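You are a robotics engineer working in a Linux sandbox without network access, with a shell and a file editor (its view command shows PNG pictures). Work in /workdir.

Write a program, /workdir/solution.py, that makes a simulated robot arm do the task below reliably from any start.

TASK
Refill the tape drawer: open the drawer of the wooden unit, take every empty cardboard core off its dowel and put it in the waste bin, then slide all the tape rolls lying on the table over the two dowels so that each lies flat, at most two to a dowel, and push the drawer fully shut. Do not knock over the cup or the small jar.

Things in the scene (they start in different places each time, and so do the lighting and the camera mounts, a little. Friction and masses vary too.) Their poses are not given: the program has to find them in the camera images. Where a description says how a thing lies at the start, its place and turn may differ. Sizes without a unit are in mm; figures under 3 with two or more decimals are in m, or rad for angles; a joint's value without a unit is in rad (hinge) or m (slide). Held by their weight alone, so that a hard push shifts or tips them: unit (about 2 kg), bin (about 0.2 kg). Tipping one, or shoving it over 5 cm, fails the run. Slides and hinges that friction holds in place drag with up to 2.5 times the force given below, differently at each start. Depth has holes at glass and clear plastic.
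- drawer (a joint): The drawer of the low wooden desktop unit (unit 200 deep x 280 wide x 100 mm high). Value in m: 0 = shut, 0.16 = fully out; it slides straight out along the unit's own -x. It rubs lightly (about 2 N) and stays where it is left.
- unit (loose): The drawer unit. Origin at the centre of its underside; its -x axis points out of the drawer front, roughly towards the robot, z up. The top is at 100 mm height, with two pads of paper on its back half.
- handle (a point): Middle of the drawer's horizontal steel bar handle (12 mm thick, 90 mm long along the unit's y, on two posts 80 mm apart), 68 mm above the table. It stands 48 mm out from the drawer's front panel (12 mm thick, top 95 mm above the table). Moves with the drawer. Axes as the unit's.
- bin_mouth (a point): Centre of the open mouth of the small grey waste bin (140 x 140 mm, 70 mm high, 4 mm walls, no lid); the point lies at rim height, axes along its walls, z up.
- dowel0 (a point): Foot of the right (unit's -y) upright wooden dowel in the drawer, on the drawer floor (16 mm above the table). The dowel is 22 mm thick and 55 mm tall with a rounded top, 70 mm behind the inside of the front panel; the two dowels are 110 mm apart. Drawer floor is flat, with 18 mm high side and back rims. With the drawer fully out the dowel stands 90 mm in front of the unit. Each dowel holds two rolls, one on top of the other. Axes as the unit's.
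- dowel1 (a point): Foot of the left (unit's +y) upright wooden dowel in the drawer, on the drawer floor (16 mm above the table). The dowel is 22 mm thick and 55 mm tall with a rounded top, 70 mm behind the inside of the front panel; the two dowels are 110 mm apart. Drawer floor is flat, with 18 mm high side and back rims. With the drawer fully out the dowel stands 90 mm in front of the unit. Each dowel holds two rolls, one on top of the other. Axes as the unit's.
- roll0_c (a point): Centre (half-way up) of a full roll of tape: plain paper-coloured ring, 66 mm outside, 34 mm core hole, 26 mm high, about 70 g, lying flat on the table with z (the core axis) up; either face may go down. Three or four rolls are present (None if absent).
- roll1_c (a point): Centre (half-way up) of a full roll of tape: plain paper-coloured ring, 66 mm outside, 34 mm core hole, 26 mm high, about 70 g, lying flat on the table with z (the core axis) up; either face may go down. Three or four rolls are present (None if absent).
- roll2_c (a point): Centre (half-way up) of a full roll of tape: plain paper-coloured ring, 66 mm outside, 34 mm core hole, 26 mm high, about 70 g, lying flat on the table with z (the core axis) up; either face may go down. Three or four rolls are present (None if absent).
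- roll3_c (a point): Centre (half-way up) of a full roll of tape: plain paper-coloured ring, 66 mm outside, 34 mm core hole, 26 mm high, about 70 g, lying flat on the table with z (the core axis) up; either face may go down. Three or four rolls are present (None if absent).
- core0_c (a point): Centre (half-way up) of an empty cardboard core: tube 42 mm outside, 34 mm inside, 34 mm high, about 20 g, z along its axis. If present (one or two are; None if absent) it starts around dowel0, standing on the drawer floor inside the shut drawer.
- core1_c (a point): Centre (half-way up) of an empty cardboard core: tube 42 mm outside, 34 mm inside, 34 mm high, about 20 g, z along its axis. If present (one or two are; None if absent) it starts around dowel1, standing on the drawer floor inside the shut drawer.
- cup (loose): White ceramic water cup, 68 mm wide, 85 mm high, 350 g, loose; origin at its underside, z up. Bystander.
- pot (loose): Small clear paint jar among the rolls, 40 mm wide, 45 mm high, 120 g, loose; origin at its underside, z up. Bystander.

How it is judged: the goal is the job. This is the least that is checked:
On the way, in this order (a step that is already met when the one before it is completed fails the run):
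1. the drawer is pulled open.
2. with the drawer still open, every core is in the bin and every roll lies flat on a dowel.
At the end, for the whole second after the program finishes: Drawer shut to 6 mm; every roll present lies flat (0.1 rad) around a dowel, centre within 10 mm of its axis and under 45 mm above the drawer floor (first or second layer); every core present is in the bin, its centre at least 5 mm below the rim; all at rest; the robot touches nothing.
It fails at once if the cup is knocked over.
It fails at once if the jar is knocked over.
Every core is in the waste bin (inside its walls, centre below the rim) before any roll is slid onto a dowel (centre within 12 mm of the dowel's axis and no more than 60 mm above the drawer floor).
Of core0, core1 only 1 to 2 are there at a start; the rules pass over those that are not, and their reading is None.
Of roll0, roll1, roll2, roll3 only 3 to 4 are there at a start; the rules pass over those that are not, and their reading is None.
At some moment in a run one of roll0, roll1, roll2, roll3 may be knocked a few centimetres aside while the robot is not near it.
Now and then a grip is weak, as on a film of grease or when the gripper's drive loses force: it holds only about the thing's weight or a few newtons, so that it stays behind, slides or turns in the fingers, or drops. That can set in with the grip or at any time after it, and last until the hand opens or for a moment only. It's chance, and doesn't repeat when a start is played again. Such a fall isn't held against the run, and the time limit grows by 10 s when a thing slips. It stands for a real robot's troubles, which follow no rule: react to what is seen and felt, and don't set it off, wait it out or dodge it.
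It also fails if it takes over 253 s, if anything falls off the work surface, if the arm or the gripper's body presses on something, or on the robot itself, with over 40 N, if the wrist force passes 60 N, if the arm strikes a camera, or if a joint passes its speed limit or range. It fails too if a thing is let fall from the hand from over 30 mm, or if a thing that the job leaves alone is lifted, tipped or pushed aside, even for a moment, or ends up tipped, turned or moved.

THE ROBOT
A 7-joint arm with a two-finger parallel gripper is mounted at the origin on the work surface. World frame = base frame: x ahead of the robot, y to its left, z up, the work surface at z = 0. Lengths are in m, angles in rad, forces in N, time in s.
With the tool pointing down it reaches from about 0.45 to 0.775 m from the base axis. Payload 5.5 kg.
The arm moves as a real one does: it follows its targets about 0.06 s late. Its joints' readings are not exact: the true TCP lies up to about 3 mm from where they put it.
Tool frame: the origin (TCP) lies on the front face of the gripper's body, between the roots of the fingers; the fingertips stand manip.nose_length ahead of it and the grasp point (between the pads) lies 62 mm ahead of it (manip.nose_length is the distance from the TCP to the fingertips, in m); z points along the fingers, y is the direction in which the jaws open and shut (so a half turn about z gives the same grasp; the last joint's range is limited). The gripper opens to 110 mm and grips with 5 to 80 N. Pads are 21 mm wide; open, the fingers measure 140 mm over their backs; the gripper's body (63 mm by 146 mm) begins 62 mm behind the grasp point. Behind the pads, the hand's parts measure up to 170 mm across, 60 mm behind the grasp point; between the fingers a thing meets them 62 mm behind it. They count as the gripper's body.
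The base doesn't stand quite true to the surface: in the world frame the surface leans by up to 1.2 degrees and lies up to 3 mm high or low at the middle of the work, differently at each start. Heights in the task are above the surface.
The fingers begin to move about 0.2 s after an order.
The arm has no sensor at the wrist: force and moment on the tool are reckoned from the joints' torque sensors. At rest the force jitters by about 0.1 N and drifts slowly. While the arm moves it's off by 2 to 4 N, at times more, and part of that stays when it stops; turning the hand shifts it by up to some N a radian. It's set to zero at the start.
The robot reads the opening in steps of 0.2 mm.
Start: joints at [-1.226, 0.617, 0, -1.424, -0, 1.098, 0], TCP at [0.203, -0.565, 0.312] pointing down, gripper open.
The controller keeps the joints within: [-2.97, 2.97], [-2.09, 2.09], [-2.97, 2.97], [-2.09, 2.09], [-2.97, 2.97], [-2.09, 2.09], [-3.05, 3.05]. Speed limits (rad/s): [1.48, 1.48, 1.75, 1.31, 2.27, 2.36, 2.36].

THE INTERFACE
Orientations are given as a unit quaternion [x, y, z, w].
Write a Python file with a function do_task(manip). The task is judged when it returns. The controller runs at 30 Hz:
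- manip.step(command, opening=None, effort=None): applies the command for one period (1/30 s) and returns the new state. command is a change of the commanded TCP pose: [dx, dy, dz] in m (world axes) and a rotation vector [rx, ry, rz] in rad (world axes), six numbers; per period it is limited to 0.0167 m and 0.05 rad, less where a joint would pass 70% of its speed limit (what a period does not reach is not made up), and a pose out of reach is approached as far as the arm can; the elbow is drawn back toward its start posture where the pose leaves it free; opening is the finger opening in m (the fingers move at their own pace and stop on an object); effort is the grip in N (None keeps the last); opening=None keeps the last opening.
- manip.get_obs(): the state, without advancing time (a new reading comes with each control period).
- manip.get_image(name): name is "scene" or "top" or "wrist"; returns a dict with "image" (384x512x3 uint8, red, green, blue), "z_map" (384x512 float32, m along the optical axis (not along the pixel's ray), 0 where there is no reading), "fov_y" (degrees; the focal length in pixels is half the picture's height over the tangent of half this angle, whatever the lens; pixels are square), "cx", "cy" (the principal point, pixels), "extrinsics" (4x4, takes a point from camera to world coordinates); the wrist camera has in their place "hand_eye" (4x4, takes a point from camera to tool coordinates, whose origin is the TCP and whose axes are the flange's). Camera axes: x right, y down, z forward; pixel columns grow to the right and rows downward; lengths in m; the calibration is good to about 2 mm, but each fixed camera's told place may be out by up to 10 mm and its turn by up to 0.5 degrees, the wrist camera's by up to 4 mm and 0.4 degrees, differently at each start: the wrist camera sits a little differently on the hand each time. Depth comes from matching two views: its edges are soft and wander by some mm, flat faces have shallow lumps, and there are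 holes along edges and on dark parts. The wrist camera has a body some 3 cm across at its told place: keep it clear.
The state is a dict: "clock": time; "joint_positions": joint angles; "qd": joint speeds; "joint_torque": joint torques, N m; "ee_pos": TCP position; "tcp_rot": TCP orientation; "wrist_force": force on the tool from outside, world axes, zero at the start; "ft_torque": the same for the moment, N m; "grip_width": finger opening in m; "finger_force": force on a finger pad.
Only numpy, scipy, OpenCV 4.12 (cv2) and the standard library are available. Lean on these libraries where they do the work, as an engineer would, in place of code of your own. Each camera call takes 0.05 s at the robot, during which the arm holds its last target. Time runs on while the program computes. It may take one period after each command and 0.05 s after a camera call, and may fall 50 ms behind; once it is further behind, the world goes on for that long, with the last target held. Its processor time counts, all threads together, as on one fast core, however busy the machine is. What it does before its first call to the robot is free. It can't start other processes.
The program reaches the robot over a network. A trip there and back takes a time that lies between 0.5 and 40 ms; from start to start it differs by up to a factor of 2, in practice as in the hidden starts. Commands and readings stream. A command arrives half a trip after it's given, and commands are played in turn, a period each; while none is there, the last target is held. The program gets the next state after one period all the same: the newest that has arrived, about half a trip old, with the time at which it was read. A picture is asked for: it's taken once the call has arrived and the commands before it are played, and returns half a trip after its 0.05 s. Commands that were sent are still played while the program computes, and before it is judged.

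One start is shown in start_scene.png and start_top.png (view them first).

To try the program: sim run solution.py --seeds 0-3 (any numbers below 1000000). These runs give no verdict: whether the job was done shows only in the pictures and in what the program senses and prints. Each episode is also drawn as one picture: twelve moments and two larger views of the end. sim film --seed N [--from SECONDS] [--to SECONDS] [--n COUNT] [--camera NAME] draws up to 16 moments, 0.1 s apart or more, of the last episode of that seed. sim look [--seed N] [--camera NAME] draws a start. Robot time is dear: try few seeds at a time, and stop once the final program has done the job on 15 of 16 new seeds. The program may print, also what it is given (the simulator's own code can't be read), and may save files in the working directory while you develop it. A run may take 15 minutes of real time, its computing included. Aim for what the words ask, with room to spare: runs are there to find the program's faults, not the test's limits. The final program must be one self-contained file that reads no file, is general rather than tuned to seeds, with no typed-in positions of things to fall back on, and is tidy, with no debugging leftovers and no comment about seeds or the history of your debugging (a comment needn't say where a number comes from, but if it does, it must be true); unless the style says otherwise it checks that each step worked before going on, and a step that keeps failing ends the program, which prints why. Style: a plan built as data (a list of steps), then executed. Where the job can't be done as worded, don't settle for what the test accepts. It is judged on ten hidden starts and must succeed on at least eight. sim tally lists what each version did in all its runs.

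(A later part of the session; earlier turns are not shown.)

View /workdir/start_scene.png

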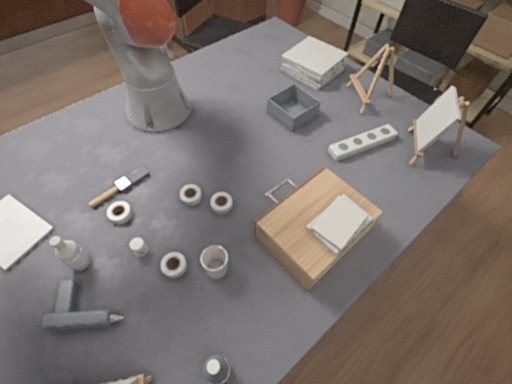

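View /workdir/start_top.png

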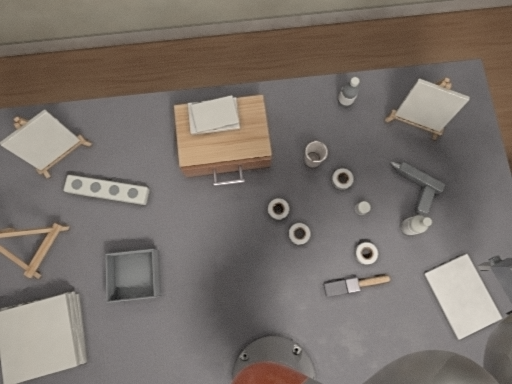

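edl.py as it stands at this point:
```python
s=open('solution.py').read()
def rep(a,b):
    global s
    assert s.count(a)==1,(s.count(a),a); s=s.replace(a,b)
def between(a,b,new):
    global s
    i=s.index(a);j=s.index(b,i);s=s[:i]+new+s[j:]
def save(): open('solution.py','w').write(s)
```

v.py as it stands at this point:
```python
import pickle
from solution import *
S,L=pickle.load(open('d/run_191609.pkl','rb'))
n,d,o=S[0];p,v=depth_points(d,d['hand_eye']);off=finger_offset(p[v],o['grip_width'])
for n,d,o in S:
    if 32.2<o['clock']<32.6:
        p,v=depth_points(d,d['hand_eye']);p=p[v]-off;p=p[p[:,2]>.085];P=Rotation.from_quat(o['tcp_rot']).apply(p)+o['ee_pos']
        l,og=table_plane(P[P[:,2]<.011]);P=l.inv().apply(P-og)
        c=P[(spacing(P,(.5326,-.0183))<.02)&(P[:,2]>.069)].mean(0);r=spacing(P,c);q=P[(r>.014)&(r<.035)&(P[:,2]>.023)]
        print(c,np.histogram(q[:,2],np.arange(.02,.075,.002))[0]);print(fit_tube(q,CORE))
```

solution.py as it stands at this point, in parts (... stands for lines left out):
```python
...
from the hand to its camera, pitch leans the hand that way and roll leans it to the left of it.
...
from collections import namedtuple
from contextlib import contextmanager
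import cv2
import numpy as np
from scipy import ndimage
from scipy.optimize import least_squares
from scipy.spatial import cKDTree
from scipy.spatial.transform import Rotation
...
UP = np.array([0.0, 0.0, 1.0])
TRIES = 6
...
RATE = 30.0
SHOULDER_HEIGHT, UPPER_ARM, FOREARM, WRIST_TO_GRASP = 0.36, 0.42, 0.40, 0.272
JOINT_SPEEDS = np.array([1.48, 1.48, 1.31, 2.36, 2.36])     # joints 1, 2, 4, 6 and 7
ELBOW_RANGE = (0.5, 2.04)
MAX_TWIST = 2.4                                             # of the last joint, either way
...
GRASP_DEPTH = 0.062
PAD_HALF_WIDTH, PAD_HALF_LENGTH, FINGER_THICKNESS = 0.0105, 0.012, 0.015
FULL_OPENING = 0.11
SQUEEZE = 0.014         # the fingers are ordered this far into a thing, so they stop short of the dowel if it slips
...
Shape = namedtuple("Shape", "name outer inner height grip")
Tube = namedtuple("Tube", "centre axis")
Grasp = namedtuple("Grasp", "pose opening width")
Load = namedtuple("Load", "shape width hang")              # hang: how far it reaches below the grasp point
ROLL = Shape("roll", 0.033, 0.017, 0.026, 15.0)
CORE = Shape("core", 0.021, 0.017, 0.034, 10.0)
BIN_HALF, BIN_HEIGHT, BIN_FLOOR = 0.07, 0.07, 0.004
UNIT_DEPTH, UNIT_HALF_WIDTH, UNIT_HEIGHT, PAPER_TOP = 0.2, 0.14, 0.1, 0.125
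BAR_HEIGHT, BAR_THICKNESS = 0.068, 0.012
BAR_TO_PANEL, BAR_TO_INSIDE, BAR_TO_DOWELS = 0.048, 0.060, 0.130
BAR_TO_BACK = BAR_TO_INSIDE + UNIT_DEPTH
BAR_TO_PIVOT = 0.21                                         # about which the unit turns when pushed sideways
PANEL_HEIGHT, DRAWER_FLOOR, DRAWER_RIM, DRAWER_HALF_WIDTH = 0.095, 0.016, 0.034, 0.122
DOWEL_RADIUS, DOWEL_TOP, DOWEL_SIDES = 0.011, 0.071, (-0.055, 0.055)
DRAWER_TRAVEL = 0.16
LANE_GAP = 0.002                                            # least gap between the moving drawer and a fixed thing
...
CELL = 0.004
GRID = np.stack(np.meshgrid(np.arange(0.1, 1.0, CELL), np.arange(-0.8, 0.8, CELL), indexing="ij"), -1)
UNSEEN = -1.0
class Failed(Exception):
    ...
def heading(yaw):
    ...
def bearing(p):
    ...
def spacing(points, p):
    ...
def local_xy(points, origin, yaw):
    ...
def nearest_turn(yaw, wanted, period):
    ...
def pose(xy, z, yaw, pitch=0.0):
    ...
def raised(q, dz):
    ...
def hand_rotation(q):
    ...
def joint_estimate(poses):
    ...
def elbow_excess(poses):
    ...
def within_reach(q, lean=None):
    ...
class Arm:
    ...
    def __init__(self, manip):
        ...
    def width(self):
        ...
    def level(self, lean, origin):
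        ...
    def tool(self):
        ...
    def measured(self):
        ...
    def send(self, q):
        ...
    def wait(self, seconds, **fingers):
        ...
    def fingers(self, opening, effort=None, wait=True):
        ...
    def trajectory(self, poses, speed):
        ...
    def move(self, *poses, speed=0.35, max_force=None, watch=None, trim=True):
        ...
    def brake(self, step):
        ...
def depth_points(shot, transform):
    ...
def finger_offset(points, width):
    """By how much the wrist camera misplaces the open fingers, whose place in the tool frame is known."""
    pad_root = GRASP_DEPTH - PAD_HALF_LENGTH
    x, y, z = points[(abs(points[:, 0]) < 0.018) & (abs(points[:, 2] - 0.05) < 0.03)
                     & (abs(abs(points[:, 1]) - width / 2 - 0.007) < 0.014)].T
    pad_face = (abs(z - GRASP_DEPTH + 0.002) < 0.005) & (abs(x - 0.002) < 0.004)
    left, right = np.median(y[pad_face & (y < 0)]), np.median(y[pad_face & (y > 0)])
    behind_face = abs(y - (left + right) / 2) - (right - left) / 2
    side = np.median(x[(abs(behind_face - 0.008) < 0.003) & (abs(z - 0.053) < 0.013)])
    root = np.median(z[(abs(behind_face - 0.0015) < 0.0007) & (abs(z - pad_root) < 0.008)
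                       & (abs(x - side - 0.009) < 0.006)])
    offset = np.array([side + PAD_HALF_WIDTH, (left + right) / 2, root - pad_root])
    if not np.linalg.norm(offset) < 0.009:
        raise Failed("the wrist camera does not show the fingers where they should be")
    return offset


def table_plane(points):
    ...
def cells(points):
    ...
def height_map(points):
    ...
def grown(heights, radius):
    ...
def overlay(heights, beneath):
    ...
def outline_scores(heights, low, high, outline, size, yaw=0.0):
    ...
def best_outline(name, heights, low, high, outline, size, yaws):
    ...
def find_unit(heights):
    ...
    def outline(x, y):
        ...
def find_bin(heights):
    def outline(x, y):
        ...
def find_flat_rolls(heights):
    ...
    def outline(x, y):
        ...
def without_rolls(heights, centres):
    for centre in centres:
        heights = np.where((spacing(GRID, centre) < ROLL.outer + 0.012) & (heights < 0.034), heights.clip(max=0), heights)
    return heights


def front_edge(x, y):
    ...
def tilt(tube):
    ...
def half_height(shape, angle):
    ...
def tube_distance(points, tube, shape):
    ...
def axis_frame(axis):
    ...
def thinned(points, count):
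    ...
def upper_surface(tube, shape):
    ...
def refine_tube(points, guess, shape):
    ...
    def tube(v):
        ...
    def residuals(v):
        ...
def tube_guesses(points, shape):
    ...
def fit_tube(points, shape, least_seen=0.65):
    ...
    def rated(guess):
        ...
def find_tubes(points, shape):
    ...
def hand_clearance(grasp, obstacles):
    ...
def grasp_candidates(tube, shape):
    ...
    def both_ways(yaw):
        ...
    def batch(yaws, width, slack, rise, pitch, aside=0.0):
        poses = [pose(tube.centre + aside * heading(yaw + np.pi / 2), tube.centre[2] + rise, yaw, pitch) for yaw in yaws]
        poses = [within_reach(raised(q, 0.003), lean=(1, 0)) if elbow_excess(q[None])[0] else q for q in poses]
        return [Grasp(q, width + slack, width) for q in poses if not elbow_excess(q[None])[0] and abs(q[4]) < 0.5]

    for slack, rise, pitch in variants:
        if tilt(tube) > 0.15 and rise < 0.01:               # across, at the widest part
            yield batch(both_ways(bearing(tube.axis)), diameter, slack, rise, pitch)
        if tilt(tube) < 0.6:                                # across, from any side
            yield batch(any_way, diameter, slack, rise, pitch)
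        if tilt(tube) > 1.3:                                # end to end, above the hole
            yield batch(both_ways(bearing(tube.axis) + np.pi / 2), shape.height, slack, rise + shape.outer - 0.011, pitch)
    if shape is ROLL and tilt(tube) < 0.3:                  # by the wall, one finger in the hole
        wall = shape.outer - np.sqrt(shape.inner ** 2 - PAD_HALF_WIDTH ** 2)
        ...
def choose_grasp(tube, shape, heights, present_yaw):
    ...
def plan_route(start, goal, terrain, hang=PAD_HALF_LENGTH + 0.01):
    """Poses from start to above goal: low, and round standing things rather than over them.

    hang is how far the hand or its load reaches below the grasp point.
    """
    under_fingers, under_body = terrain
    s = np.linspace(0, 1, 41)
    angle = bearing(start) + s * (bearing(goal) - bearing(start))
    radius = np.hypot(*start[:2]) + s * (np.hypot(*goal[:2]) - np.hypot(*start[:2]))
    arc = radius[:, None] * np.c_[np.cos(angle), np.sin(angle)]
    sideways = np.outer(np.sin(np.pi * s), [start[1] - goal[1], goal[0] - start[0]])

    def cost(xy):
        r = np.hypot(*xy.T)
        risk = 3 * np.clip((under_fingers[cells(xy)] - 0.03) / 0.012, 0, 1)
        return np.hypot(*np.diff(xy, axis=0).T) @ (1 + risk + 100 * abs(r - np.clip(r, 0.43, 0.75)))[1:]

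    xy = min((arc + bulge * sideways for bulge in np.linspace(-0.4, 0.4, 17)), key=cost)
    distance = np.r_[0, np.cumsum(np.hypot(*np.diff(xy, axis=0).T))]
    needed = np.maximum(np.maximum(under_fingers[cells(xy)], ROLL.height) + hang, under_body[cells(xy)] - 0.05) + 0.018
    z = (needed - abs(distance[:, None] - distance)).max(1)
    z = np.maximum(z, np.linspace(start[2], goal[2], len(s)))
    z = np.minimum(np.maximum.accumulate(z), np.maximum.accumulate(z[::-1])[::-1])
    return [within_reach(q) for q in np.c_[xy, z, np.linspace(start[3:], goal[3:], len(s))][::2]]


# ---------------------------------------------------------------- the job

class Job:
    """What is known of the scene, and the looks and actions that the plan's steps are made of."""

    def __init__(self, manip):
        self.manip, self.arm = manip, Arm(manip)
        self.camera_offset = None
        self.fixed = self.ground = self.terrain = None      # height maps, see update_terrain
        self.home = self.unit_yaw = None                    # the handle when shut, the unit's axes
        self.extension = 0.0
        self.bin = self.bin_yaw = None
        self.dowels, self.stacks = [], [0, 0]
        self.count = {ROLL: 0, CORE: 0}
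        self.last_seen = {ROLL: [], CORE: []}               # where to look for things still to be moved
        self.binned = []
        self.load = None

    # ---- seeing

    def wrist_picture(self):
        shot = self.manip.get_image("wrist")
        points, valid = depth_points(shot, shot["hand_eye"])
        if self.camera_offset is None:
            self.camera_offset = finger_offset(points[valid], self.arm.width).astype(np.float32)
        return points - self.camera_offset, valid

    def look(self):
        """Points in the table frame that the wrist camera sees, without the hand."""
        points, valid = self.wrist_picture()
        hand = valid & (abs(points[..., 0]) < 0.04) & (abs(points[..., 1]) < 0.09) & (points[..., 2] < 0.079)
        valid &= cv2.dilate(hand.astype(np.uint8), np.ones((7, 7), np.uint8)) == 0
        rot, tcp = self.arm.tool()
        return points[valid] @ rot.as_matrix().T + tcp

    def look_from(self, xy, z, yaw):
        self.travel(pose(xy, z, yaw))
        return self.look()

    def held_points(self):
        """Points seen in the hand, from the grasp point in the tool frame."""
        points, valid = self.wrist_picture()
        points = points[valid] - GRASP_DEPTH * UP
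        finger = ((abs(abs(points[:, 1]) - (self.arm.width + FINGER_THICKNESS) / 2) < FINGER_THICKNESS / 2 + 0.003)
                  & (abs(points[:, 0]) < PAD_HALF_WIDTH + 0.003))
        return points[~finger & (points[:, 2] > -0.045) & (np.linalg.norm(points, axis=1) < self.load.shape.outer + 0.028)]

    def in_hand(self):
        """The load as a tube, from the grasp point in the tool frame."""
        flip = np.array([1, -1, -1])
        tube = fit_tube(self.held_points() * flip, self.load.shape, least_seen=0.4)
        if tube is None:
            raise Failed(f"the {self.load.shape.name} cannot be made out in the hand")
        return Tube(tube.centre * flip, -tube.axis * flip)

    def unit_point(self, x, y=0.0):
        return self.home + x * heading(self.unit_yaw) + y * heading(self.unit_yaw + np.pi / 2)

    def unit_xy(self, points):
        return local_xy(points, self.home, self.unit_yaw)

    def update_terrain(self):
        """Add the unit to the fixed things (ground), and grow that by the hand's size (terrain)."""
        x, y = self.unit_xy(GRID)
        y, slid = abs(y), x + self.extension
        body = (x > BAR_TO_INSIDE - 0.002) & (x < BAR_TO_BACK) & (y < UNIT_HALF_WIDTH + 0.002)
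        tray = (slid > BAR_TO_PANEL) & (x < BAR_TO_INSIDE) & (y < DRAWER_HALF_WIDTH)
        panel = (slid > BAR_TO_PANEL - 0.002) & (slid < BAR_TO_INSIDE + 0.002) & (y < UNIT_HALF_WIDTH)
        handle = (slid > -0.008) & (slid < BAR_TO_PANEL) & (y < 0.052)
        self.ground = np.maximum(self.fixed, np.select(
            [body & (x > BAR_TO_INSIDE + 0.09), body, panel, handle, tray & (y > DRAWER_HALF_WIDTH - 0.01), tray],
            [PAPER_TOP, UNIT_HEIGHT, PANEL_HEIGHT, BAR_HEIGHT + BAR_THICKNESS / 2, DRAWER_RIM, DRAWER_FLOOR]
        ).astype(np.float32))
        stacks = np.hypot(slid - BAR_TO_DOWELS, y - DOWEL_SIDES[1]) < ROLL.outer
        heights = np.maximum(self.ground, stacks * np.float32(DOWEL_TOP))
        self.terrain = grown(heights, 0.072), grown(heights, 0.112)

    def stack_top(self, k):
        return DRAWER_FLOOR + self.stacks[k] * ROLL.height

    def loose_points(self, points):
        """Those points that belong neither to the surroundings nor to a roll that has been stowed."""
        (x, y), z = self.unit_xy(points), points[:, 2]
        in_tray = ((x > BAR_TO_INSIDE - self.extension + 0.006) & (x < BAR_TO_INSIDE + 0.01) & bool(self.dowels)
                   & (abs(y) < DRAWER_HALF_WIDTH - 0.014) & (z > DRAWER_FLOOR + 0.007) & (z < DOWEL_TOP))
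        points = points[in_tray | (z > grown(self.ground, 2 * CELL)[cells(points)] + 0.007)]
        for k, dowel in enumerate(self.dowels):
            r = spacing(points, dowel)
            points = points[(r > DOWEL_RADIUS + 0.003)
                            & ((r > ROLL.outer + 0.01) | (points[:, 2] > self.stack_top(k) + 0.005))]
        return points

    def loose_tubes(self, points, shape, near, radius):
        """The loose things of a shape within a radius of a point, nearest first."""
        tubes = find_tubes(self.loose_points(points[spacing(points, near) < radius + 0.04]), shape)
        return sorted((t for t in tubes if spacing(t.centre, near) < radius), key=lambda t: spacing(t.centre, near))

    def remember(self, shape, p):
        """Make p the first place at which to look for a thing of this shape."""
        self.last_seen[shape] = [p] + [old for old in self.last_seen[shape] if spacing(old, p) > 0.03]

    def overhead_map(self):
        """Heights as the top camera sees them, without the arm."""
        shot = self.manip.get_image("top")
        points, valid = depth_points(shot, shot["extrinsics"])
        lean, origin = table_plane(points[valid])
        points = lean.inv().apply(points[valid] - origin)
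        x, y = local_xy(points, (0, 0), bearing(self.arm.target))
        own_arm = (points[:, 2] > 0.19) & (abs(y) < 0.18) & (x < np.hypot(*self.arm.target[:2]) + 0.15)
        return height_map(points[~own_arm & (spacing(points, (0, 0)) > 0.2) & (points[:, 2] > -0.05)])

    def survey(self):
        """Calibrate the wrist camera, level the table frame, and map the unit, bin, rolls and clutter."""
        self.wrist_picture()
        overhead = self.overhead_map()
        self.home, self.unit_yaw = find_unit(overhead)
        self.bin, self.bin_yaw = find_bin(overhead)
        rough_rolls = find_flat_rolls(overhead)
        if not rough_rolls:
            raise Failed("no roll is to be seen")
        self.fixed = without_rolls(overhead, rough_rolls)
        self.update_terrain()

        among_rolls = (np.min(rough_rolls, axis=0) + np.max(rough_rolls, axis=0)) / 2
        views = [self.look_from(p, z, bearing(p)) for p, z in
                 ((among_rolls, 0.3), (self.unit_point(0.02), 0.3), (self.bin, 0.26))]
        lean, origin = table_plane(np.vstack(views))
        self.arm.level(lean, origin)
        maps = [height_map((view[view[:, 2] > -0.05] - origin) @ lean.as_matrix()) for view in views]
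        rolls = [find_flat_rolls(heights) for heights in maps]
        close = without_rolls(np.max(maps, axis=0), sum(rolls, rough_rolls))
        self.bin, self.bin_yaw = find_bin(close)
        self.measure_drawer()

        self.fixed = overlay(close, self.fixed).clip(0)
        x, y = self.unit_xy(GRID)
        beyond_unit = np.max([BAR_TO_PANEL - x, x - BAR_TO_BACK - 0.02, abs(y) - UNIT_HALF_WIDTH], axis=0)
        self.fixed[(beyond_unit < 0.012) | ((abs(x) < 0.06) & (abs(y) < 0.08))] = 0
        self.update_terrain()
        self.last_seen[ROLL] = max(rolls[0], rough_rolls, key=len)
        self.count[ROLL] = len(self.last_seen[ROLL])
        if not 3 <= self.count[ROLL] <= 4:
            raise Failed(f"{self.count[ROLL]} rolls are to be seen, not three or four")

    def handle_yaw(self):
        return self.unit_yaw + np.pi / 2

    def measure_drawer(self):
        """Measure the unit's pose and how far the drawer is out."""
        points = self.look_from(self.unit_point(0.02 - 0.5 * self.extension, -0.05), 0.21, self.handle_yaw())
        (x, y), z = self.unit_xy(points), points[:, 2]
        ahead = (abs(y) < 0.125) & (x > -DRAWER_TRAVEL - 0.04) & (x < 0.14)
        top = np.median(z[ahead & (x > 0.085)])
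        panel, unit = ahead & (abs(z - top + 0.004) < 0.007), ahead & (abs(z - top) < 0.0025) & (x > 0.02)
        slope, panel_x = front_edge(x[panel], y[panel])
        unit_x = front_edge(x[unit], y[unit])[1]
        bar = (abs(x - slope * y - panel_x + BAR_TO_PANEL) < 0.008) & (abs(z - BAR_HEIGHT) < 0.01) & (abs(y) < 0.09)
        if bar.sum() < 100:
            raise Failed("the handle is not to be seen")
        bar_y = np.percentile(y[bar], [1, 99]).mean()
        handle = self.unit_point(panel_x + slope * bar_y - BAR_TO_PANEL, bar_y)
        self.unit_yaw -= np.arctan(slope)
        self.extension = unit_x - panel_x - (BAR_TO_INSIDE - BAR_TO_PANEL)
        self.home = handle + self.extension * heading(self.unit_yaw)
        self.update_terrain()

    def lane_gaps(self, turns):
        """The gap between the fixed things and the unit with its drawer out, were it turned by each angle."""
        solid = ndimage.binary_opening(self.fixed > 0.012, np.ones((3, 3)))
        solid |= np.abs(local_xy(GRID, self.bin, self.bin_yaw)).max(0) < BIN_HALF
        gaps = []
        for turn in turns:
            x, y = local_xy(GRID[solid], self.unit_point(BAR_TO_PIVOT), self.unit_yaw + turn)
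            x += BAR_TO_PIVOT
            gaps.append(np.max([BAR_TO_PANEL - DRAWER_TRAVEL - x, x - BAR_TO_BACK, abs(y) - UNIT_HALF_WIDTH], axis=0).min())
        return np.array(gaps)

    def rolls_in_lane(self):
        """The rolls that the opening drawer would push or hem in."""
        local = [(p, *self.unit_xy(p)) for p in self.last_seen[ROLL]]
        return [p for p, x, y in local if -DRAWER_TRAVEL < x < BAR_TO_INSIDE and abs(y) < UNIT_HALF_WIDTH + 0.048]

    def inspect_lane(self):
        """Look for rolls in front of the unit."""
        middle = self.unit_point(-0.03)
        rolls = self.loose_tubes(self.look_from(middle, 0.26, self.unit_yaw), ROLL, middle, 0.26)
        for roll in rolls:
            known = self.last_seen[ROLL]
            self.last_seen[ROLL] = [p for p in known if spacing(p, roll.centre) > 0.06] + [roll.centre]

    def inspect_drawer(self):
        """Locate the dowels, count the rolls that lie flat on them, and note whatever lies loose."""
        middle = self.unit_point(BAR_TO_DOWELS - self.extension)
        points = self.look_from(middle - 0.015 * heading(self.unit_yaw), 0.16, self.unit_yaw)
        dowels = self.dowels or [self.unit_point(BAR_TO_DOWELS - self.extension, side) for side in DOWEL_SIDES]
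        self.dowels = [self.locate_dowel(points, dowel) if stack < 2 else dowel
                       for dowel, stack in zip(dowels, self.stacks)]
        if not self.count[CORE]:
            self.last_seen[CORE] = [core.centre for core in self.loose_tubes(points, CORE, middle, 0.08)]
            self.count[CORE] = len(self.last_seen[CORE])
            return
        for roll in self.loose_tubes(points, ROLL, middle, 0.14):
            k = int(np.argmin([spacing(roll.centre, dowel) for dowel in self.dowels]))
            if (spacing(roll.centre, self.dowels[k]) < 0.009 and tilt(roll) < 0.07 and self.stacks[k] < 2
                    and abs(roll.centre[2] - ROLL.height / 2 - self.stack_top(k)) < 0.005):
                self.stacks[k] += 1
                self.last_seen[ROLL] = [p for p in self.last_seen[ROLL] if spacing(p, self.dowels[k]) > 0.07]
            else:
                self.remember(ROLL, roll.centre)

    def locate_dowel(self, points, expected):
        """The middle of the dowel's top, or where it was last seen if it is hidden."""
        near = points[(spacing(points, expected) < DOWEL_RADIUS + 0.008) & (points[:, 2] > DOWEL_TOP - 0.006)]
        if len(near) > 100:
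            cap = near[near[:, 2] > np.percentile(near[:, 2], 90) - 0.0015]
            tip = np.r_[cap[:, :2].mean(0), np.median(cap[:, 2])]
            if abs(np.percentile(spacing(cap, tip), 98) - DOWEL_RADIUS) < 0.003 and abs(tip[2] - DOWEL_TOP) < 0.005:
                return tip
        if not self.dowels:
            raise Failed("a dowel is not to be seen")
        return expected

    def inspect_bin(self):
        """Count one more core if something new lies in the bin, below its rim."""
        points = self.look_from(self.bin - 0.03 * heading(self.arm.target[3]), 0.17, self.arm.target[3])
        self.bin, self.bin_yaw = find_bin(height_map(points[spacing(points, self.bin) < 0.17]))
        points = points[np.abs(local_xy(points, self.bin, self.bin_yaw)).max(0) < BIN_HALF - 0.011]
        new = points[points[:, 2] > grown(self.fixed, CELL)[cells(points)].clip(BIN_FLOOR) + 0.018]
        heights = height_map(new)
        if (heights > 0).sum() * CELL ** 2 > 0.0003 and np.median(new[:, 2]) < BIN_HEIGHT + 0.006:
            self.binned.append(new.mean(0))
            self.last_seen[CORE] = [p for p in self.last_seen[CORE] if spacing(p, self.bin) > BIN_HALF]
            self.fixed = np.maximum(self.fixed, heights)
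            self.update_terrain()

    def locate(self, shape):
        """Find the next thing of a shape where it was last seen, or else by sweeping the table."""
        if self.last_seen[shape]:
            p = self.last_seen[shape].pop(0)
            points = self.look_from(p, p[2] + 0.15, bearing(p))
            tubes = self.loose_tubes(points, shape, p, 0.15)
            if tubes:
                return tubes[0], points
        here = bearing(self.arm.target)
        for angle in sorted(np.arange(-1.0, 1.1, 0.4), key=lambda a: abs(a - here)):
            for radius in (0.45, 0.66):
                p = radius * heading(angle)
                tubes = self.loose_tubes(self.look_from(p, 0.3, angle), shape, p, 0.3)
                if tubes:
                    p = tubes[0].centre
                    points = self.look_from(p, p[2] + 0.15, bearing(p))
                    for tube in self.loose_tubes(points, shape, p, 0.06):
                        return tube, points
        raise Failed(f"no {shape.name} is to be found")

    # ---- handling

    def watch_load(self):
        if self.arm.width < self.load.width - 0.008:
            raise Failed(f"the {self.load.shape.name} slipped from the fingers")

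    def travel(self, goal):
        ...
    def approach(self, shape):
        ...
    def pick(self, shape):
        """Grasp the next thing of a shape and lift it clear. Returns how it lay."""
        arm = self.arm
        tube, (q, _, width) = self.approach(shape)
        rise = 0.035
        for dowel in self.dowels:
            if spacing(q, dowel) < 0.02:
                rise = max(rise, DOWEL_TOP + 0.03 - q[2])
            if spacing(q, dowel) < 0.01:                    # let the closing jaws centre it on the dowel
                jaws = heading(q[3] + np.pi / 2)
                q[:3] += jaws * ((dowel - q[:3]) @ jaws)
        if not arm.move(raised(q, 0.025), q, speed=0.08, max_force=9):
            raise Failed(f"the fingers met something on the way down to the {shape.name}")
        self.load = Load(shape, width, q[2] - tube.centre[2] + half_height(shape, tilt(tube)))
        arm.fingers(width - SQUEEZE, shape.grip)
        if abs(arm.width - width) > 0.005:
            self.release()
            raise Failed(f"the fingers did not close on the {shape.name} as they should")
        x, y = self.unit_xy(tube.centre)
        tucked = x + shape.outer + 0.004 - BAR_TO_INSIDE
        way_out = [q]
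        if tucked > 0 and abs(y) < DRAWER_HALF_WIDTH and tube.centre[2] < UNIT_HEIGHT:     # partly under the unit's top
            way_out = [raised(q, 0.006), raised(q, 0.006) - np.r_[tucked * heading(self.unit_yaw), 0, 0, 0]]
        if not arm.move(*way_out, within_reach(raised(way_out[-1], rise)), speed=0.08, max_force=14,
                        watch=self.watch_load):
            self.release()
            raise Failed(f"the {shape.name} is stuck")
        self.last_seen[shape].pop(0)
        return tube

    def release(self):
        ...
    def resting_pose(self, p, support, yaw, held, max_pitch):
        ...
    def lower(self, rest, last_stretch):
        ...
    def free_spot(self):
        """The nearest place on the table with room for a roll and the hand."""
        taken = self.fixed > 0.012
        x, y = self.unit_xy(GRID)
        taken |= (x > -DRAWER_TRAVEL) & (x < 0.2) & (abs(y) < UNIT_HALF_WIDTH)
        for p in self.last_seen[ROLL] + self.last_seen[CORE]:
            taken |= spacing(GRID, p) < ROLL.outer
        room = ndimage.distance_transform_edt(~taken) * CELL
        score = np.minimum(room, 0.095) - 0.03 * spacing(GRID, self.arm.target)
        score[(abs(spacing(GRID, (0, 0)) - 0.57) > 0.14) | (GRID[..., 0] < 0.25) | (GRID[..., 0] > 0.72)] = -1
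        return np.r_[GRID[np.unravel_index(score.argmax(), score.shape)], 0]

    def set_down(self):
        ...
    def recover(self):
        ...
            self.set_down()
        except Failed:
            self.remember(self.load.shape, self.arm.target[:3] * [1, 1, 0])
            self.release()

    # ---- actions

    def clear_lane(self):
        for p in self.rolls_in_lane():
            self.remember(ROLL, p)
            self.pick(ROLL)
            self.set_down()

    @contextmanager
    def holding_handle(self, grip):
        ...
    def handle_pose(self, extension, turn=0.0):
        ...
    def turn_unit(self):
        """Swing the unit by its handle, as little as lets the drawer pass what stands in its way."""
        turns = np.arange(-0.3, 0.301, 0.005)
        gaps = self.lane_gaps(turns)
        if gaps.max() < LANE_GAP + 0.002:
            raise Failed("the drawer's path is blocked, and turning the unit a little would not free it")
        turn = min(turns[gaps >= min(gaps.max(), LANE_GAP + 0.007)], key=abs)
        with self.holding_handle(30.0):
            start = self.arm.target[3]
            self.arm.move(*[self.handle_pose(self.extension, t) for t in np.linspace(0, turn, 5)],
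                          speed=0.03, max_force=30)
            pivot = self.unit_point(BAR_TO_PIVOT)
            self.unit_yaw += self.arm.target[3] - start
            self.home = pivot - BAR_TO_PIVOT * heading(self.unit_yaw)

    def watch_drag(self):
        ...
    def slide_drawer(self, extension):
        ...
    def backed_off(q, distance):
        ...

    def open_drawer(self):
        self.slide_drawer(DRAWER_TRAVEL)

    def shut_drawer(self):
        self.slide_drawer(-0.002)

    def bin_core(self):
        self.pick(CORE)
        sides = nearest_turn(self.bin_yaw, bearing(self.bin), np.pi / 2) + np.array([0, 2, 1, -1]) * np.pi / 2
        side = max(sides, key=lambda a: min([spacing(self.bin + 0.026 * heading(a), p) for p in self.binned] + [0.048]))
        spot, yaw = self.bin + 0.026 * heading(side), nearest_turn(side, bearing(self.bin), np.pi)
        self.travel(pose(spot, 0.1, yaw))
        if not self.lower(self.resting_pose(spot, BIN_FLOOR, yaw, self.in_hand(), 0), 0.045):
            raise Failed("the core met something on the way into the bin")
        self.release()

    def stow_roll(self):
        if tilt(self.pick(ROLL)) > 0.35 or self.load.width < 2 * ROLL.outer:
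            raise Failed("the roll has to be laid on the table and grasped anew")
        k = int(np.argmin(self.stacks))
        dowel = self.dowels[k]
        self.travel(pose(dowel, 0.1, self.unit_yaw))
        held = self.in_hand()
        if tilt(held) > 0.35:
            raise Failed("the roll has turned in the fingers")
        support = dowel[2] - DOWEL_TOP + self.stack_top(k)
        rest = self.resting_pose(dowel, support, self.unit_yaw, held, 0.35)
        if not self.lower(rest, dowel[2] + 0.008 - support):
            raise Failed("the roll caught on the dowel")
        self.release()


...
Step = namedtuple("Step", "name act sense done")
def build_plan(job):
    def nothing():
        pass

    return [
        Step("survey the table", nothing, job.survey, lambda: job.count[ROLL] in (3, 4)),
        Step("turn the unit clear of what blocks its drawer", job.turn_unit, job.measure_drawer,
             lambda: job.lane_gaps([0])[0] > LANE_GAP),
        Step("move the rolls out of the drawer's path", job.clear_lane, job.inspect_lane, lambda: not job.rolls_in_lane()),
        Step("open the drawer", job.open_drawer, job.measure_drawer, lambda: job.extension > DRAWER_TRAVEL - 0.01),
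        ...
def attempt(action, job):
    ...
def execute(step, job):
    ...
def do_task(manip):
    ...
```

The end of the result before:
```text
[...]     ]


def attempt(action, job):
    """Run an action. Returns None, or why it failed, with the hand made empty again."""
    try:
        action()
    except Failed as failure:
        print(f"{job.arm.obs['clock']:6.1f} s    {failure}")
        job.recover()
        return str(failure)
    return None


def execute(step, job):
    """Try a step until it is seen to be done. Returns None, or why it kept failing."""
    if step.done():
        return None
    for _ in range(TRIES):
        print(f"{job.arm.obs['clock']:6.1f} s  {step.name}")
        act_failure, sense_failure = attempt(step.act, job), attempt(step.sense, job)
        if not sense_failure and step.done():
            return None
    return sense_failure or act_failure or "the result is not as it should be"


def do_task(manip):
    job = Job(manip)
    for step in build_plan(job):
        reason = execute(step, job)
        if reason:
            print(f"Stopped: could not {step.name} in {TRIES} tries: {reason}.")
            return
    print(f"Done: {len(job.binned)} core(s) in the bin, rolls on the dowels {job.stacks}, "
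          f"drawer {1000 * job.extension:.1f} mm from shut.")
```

```bash
cd /workdir; cat > ed.py <<'E'
from edl import *
rep('''        close = without_rolls(np.max(maps, axis=0), sum(rolls, rough_rolls))
''','''        close = np.max(maps, axis=0)
        close[(abs(maps[0]) < 0.008) & (close < 0.034)] = 0     # a roll that moved between views is not a fixed thing
        close = without_rolls(close, sum(rolls, rough_rolls))
''')
rep('''            if tubes:
                return tubes[0], points
''','''            if tubes:
                self.last_seen[shape] += [t.centre for t in tubes[1:]
                                          if all(spacing(t.centre, old) > 0.03 for old in self.last_seen[shape])]
                return tubes[0], points
''')
rep('''            self.release()
            raise Failed(f"the {shape.name} is stuck")''','''            arm.move(q, speed=0.04, max_force=20)
            self.release()
            raise Failed(f"the {shape.name} is stuck")''')
rep("taken = self.fixed > 0.012\n","taken = (self.fixed > 0.012) | (grown(self.ground, 0.035) > 0.08)\n")
rep("np.arange(-0.3, 0.301, 0.005)","np.arange(-0.4, 0.401, 0.005)")
rep('''        heights = np.where((spacing(GRID, centre) < ROLL.outer + 0.012) & (heights < 0.034), heights.clip(max=0), heights)
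''','''        roll = (spacing(GRID, centre) < ROLL.outer + 0.012) & (heights < 0.034)
        heights = np.where(roll, heights.clip(max=0), heights)
''')
rep('''        poses = [pose(tube.centre + aside * heading(yaw + np.pi / 2), tube.centre[2] + rise, yaw, pitch) for yaw in yaws]
''','''        poses = [pose(tube.centre + aside * heading(yaw + np.pi / 2), tube.centre[2] + rise, yaw, pitch)
                 for yaw in yaws]
''')
rep('''            yield batch(both_ways(bearing(tube.axis) + np.pi / 2), shape.height, slack, rise + shape.outer - 0.011, pitch)
''','''            yield batch(both_ways(bearing(tube.axis) + np.pi / 2), shape.height, slack,
                        rise + shape.outer - 0.011, pitch)
''')
rep('''        return points[~finger & (points[:, 2] > -0.045) & (np.linalg.norm(points, axis=1) < self.load.shape.outer + 0.028)]
''','''        near = (points[:, 2] > -0.045) & (np.linalg.norm(points, axis=1) < self.load.shape.outer + 0.028)
        return points[near & ~finger]
''')
rep('''            gaps.append(np.max([BAR_TO_PANEL - DRAWER_TRAVEL - x, x - BAR_TO_BACK, abs(y) - UNIT_HALF_WIDTH], axis=0).min())
''','''            outside = np.max([BAR_TO_PANEL - DRAWER_TRAVEL - x, x - BAR_TO_BACK, abs(y) - UNIT_HALF_WIDTH], axis=0)
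            gaps.append(outside.min())
''')
rep("job.inspect_lane, lambda: not","job.inspect_lane,\n             lambda: not")
rep('''    """By how much the wrist camera misplaces the open fingers, whose place in the tool frame is known."""''',
'''    """By how much the wrist camera misplaces the open fingers, whose place in the tool frame is known.

    The pads' faces give y, the fingers' sides give x, and the step behind each pad gives z.
    """''')
rep('''    def bin_core(self):
''','''    def bin_core(self):
        """Take the next core and stand it on the bin's floor, away from one that is there already."""
''')
rep('''    def stow_roll(self):
''','''    def stow_roll(self):
        """Take the next roll and slide it down the dowel that holds fewer."""
''')
rep('''    def clear_lane(self):
''','''    def clear_lane(self):
        """Put the rolls that lie in the drawer's path elsewhere on the table."""
''')
save()
E
python3 ed.py; awk 'length>120{print FILENAME":"FNR}' solution.py
cat > v.py <<'E'
import pickle
from solution import *
S,L=pickle.load(open('d/run_066210.pkl','rb'))
class M:
    def get_obs(s): return s.o
    def get_image(s,n): return s.d
m=M();m.o=S[0][2];m.d=S[0][1];j=Job(m);j.wrist_picture();j.load=Load(ROLL,.066,.02)
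out=[]
for n,d,o in S:
    if n=='wrist' and o['grip_width']<.08: m.d=d;j.arm.obs=o;out.append((round(o['clock']),round(o['grip_width']*1e3),len(j.held_points())))
print(out)
E
python3 v.py
cat > inj2.py <<'E'

_n=[0]
_sr=Job.stow_roll
def _a(s):
    if _n[0]==sum(s.stacks)<2:
        _n[0]+=1;a=s.arm;s.pick(ROLL);x0=BAR_TO_DOWELS-s.extension
        if _n[0]==1:
            s.travel(pose(s.unit_point(x0+.043,.074),.1,s.unit_yaw));a.move(raised(a.target,-.025));s.release()
        else:
            s.travel(pose(s.unit_point(x0,0),.1,s.unit_yaw))
            def w():
                if s.unit_xy(a.target)[0]>x0-.005 and a.target[2]>0: a.wait(0,opening=.09) if not _n[1:] else 0;_n.append(1)
            a.move(pose(s.unit_point(x0-.02,0),.14,s.unit_yaw))
            a.move(pose(s.unit_point(x0+.1,0),.14,s.unit_yaw),speed=.15,watch=w);s.load=None
        print('  !! left in drawer');return
    _sr(s)
Job.stow_roll=_a
E
cat solution.py dbg.py inj2.py rec.py > ti.py; sim run ti.py --seeds 10,16 | grep -v -e lane_gaps -e inspect_drawer
```

```text
[(21, 62, 2890), (27, 53, 2), (29, 53, 3), (36, 64, 9901), (41, 77, 2), (43, 77, 0), (50, 77, 5), (51, 77, 1), (58, 64, 9760), (63, 77, 2), (64, 77, 0), (67, 78, 9535), (71, 59, 11), (71, 54, 0), (73, 77, 2), (75, 77, 1), (83, 65, 10019), (87, 77, 2), (89, 77, 1)]
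seed 10: stopped at 253.01 s: out of time (253.01 s, 20.69 s of it while the program computed)
  peaks (forces smoothed over 0.04 s; joint_speed as a share of its limit): {'wrist_N': 7.46, 'joint_speed': 0.62}
  printed:
       0.0 s  survey the table
         .   6.6 measure_drawer ([581.8, 127.2], -57.5, 0.0)
         .   6.6 survey ([2.9000000953674316, 1.7999999523162842, 0.10000000149011612], [[480.0, -228.0, 13.0], [556.0, -304.0, 13.0], [584.0, -196.0, 13.0]], [396.0, 304.0, 0.0])
       6.6 s  open the drawer
         .   7.2 measure_drawer ([581.7, 127.1], -57.2, 0.0)
         .  16.3 measure_drawer ([582.2, 148.5], -53.8, 157.9)
      16.3 s  find the dowels and cores
      18.0 s    a dowel is not to be seen
      18.0 s  find the dowels and cores
      18.5 s    a dowel is not to be seen
      18.5 s  find the dowels and cores
      19.1 s    a dowel is not to be seen
      19.1 s  find the dowels and cores
      19.6 s  bin core 1
         .  20.7 locate ([556.6, 185.4, 32.2], 19.8)
            grasp [556.6, 185.4, 36.2, 21.6, 0.0, 0.0] [62.0, 42.0] gap 12.4
         .  26.6 in_hand ([-1.0, 0.1, 3.5], 5.2, 41.8)
      31.2 s  bin core 2
         .  32.7 locate ([548.9, 75.0, 32.1], 27.9)
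            grasp [548.9, 75.0, 36.1, 35.9, 0.0, 0.0] [62.0, 42.0] gap 12.7
         .  39.0 in_hand ([-1.2, 0.1, 3.6], 10.4, 41.7)
      43.3 s  stow roll 1
         .  45.3 locate ([481.8, -225.6, 12.3], 7.4)
            grasp [481.8, -225.6, 16.3, -437.9, 0.0, 0.0] [86.0, 66.0] gap 28.3
      !! left in drawer
            in drawer [([41.3, 24.2, 37.2], 296.5)]
      53.7 s  stow roll 1
         .  55.1 locate ([598.6, 208.2, 37.5], 297.9)
            grasp [598.6, 208.2, 45.5, -65.2, 0.0, 0.0] [78.0, 66.0] gap 8.7
         .  60.6 in_hand ([-0.9, 0.1, 7.4], 309.7, 67.7)
      63.0 s    the roll caught on the dowel
         .  65.0 in_hand ([-0.9, 0.1, 7.4], 310.6, 67.7)
            in drawer []
      70.0 s  stow roll 1
         .  71.5 locate ([480.0, -113.1, 12.4], 4.2)
            grasp [480.0, -113.1, 16.4, -231.4, 0.0, 0.0] [86.0, 66.0] gap 24.8
         .  76.9 in_hand ([-1.1, 0.1, 4.0], 5.7, 64.9)
            in drawer [([-0.4, 0.3, 28.6], 3.4)]
      81.8 s  stow roll 2
         .  83.8 locate ([558.7, -305.3, 12.8], 4.5)
            grasp [558.7, -305.3, 16.8, -500.1, 0.0, 0.0] [86.0, 66.0] gap 26.5
      !! left in drawer
            in drawer [([78.6, 39.7, 38.2], 325.7)]
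      92.9 s  stow roll 2
         . 104.3 locate ([628.2, -207.8, 13.1], 5.3)
            grasp [628.2, -207.8, 19.1, -2419.5, 250.0, 0.0] [78.0, 66.0] gap 34.1
         . 112.3 in_hand ([0.3, 0.0, 6.1], 249.0, 65.4)
            in drawer [([-0.6, 0.7, 28.8], 3.4), ([78.8, 39.2, 38.3], 327.4)]
     117.7 s  stow roll 3
     146.7 s    no roll is to be found
            in drawer [([78.7, 39.7, 38.2], 324.6)]
     149.2 s  stow roll 3
     178.2 s    no roll is to be found
            in drawer [([79.2, 39.6, 38.3], 325.0)]
     180.6 s  stow roll 3
     209.6 s    no roll is to be found
            in drawer [([78.7, 39.5, 38.3], 326.3)]
     212.0 s  stow roll 3
     241.0 s    no roll is to be found
            in drawer [([78.6, 39.5, 38.2], 324.1)]
     243.5 s  stow roll 3
seed 16: ran (124.9 s, 1.52 s of it while the program computed)
  peaks (forces smoothed over 0.04 s; joint_speed as a share of its limit): {'wrist_N': 11.45, 'joint_speed': 0.61}
  printed:
       0.0 s  survey the table
         .   7.5 measure_drawer ([585.0, 154.3], -22.1, 0.1)
         .   7.5 survey ([3.0999999046325684, 0.20000000298023224, -3.4000000953674316], [[472.0, -400.0, 13.0], [480.0, -244.0, 13.0], [576.0, -228.0, 13.0]], [356.0, 404.0, 0.0])
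       7.5 s  open the drawer
         .   8.1 measure_drawer ([585.1, 154.0], -22.9, 0.1)
         .  17.1 measure_drawer ([584.8, 155.3], -18.7, 158.0)
      17.1 s  find the dowels and cores
      18.9 s  bin core 1
         .  19.7 locate ([556.3, 210.2, 33.3], 13.7)
            grasp [556.3, 210.2, 37.3, 361.3, 0.0, 0.0] [62.0, 42.0] gap 11.2
         .  25.4 in_hand ([-1.3, -0.1, 3.1], 1.4, 41.0)
      29.9 s  stow roll 1
         .  32.6 locate ([474.0, -397.9, 12.7], 4.1)
            grasp [474.0, -397.9, 16.7, -998.4, 0.0, 0.0] [86.0, 66.0] gap 21.9
      !! left in drawer
            in drawer [([41.4, 24.8, 29.3], 5.4)]
      42.4 s  stow roll 1
         .  43.3 locate ([600.0, 233.7, 30.2], 6.0)
            grasp [599.3, 210.6, 34.2, -28.5, 0.0, 0.0] [31.6, 19.6] gap 12.5
      47.1 s    the roll has to be laid on the table and grasped anew
         .  49.8 in_hand ([0.2, 23.5, 3.6], 4.3, 18.1)
            in drawer []
      55.1 s  stow roll 1
         .  56.3 locate ([485.9, -111.0, 13.0], 1.9)
            grasp [485.9, -111.0, 17.0, -224.6, 0.0, 0.0] [86.0, 66.0] gap 42.1
         .  61.5 in_hand ([-1.5, -0.0, 3.3], 5.5, 65.4)
            in drawer [([-1.1, -0.7, 29.8], 5.5)]
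      66.3 s  stow roll 2
         .  67.9 locate ([483.8, -244.4, 12.7], 3.8)
            grasp [483.8, -244.4, 16.7, -467.8, 0.0, 0.0] [86.0, 66.0] gap 32.2
      !! left in drawer
            in drawer [([34.2, -41.0, 29.4], 5.7)]
      76.8 s  stow roll 2
         .  77.6 locate ([591.8, 168.4, 29.8], 6.5)
            grasp [592.3, 191.5, 33.8, -22.8, 0.0, 0.0] [31.6, 19.6] gap 14.2
      81.3 s    the roll has to be laid on the table and grasped anew
         .  83.9 in_hand ([1.5, -23.7, 3.3], 3.9, 17.9)
            in drawer []
      89.2 s  stow roll 2
         .  90.4 locate ([485.9, -111.3, 12.9], 5.5)
            grasp [485.9, -111.3, 16.9, -225.2, 0.0, 0.0] [86.0, 66.0] gap 51.1
         .  96.2 in_hand ([-1.5, -0.1, 3.4], 4.8, 65.4)
            in drawer [([-2.1, 0.1, 29.4], 4.8)]
     101.0 s  stow roll 3
         . 102.5 locate ([576.8, -232.4, 13.3], 4.2)
            grasp [576.8, -232.4, 17.3, -83.0, 0.0, 0.0] [86.0, 66.0] gap 22.9
         . 108.4 in_hand ([-1.6, 0.1, 3.3], 3.6, 65.4)
            in drawer [([-0.5, -1.0, 55.9], 5.2)]
     112.5 s  shut the drawer
         . 114.2 measure_drawer ([585.2, 155.1], -18.3, 158.0)
         . 123.3 measure_drawer ([585.0, 153.7], -22.7, 0.0)
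    Done: 1 core(s) in the bin, rolls on the dowels [2, 1], drawer 0.0 mm from shut.
    saved d/run_004141.pkl
seed 10 drawn, picture: /workdir/pics/film_54_10.png
seed 16 drawn, picture: /workdir/pics/film_54_16.png
2 run
```

```bash
cd /workdir; cat > ed.py <<'E'
from edl import *
rep('''        bar_y = np.percentile(y[bar], [1, 99]).mean()
''','''        along = np.sort(y[bar])                             # the bin's rim, as high as the bar, may lie in line with it
        along = max(np.split(along, np.flatnonzero(np.diff(along) > 0.005) + 1), key=len)
        bar_y = np.percentile(along, [1, 99]).mean()
''')
between("    def locate(self","    # ---- handling",'''    def examine(self, shape, p, radius):
        """The thing of a shape nearest to p, with the points seen around it, or None.

        It is looked at from above and, if it may be hidden from there, from nearer the base.
        """
        for back in (0.0, 0.11):
            points = self.look_from(p - back * heading(bearing(p)), p[2] + 0.15, bearing(p))
            tubes = self.loose_tubes(points, shape, p, radius)
            if tubes:
                self.last_seen[shape] += [t.centre for t in tubes[1:]
                                          if all(spacing(t.centre, old) > 0.03 for old in self.last_seen[shape])]
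                return tubes[0], points
        return None

    def locate(self, shape):
        """Find the next thing of a shape where it was last seen, or else by sweeping the table."""
        if self.last_seen[shape] and (found := self.examine(shape, self.last_seen[shape].pop(0), 0.15)):
            return found
        here = bearing(self.arm.target)
        for angle in sorted(np.arange(-1.0, 1.1, 0.4), key=lambda a: abs(a - here)):
            for radius in (0.45, 0.66):
                p = radius * heading(angle)
                tubes = self.loose_tubes(self.look_from(p, 0.3, angle), shape, p, 0.3)
                if tubes and (found := self.examine(shape, tubes[0].centre, 0.06)):
                    return found
        raise Failed(f"no {shape.name} is to be found")

''')
rep("if tilt(held) > 0.35:","if tilt(held) > 0.35 or abs(held.axis[1]) > 0.1:")
save()
E
python3 ed.py; sed -i 's/x0-.005 and/x0+.005 and/; s/_n\[0\]==sum(s.stacks)<2/_n[0]==0/; s/if _n\[0\]==1:/if 0:/' inj2.py
cat solution.py dbg.py inj2.py rec.py > ti.py; sim run ti.py --seeds 10 | grep -v -e lane_gaps -e inspect_drawer
```

```text
seed 10: ran (101.06 s, 1.21 s of it while the program computed)
  peaks (forces smoothed over 0.04 s; joint_speed as a share of its limit): {'wrist_N': 5.99, 'joint_speed': 0.61}
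  printed:
       0.0 s  survey the table
         .   6.6 measure_drawer ([581.9, 127.5], -57.7, 0.2)
         .   6.6 survey ([2.9000000953674316, 1.7999999523162842, 0.10000000149011612], [[480.0, -228.0, 13.0], [556.0, -304.0, 13.0], [584.0, -196.0, 13.0]], [396.0, 304.0, 0.0])
       6.6 s  open the drawer
         .   7.2 measure_drawer ([581.7, 127.0], -57.6, 0.1)
         .  16.2 measure_drawer ([581.0, 128.2], -52.4, 158.0)
      16.2 s  find the dowels and cores
      18.0 s  bin core 1
         .  18.7 locate ([549.0, 75.0, 32.1], 19.6)
            grasp [549.0, 75.0, 36.1, 35.7, 0.0, 0.0] [62.0, 42.0] gap 12.6
         .  24.8 in_hand ([-1.3, 0.2, 3.6], 8.6, 41.7)
      29.3 s  bin core 2
         .  30.7 locate ([556.3, 185.4, 32.3], 20.0)
            grasp [556.3, 185.4, 36.3, 21.8, 0.0, 0.0] [62.0, 42.0] gap 12.4
         .  36.4 in_hand ([-1.4, 0.2, 3.7], 7.6, 41.8)
      40.8 s  stow roll 1
         .  42.8 locate ([481.9, -225.2, 12.4], 6.0)
            grasp [481.9, -225.2, 16.4, -437.2, 0.0, 0.0] [86.0, 66.0] gap 30.6
      !! left in drawer
            in drawer [([39.0, -37.6, 28.6], 2.7)]
      51.6 s  stow roll 1
         .  52.4 locate ([596.2, 146.2, 28.9], 5.1)
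            grasp [596.2, 146.2, 32.9, -59.5, 0.0, 0.0] [86.0, 66.0] gap 11.4
         .  57.3 in_hand ([-0.7, 0.1, 4.0], 3.0, 64.6)
            in drawer [([-0.5, -0.1, 28.6], 1.5)]
      62.1 s  stow roll 2
         .  63.7 locate ([558.3, -306.2, 12.8], 7.4)
            grasp [558.3, -306.2, 16.8, -501.7, 0.0, 0.0] [86.0, 66.0] gap 27.5
         .  70.2 in_hand ([-1.0, 0.1, 3.9], 8.1, 63.9)
            in drawer [([-1.4, 0.8, 28.8], 5.3)]
      75.0 s  stow roll 3
         .  76.4 locate ([627.8, -207.3, 12.8], 6.5)
            grasp [627.8, -207.3, 18.8, -2419.0, 250.0, 0.0] [78.0, 66.0] gap 14.0
         .  84.1 in_hand ([0.3, 0.1, 5.8], 247.7, 65.4)
            in drawer [([1.3, 0.3, 54.6], 1.9)]
      88.8 s  shut the drawer
         .  90.5 measure_drawer ([581.4, 127.6], -54.1, 157.8)
         .  99.6 measure_drawer ([581.3, 127.2], -56.1, 0.6)
    Done: 2 core(s) in the bin, rolls on the dowels [2, 1], drawer 0.6 mm from shut.
    saved d/run_423859.pkl
seed 10 drawn, picture: /workdir/pics/film_55_10.png
1 run
```

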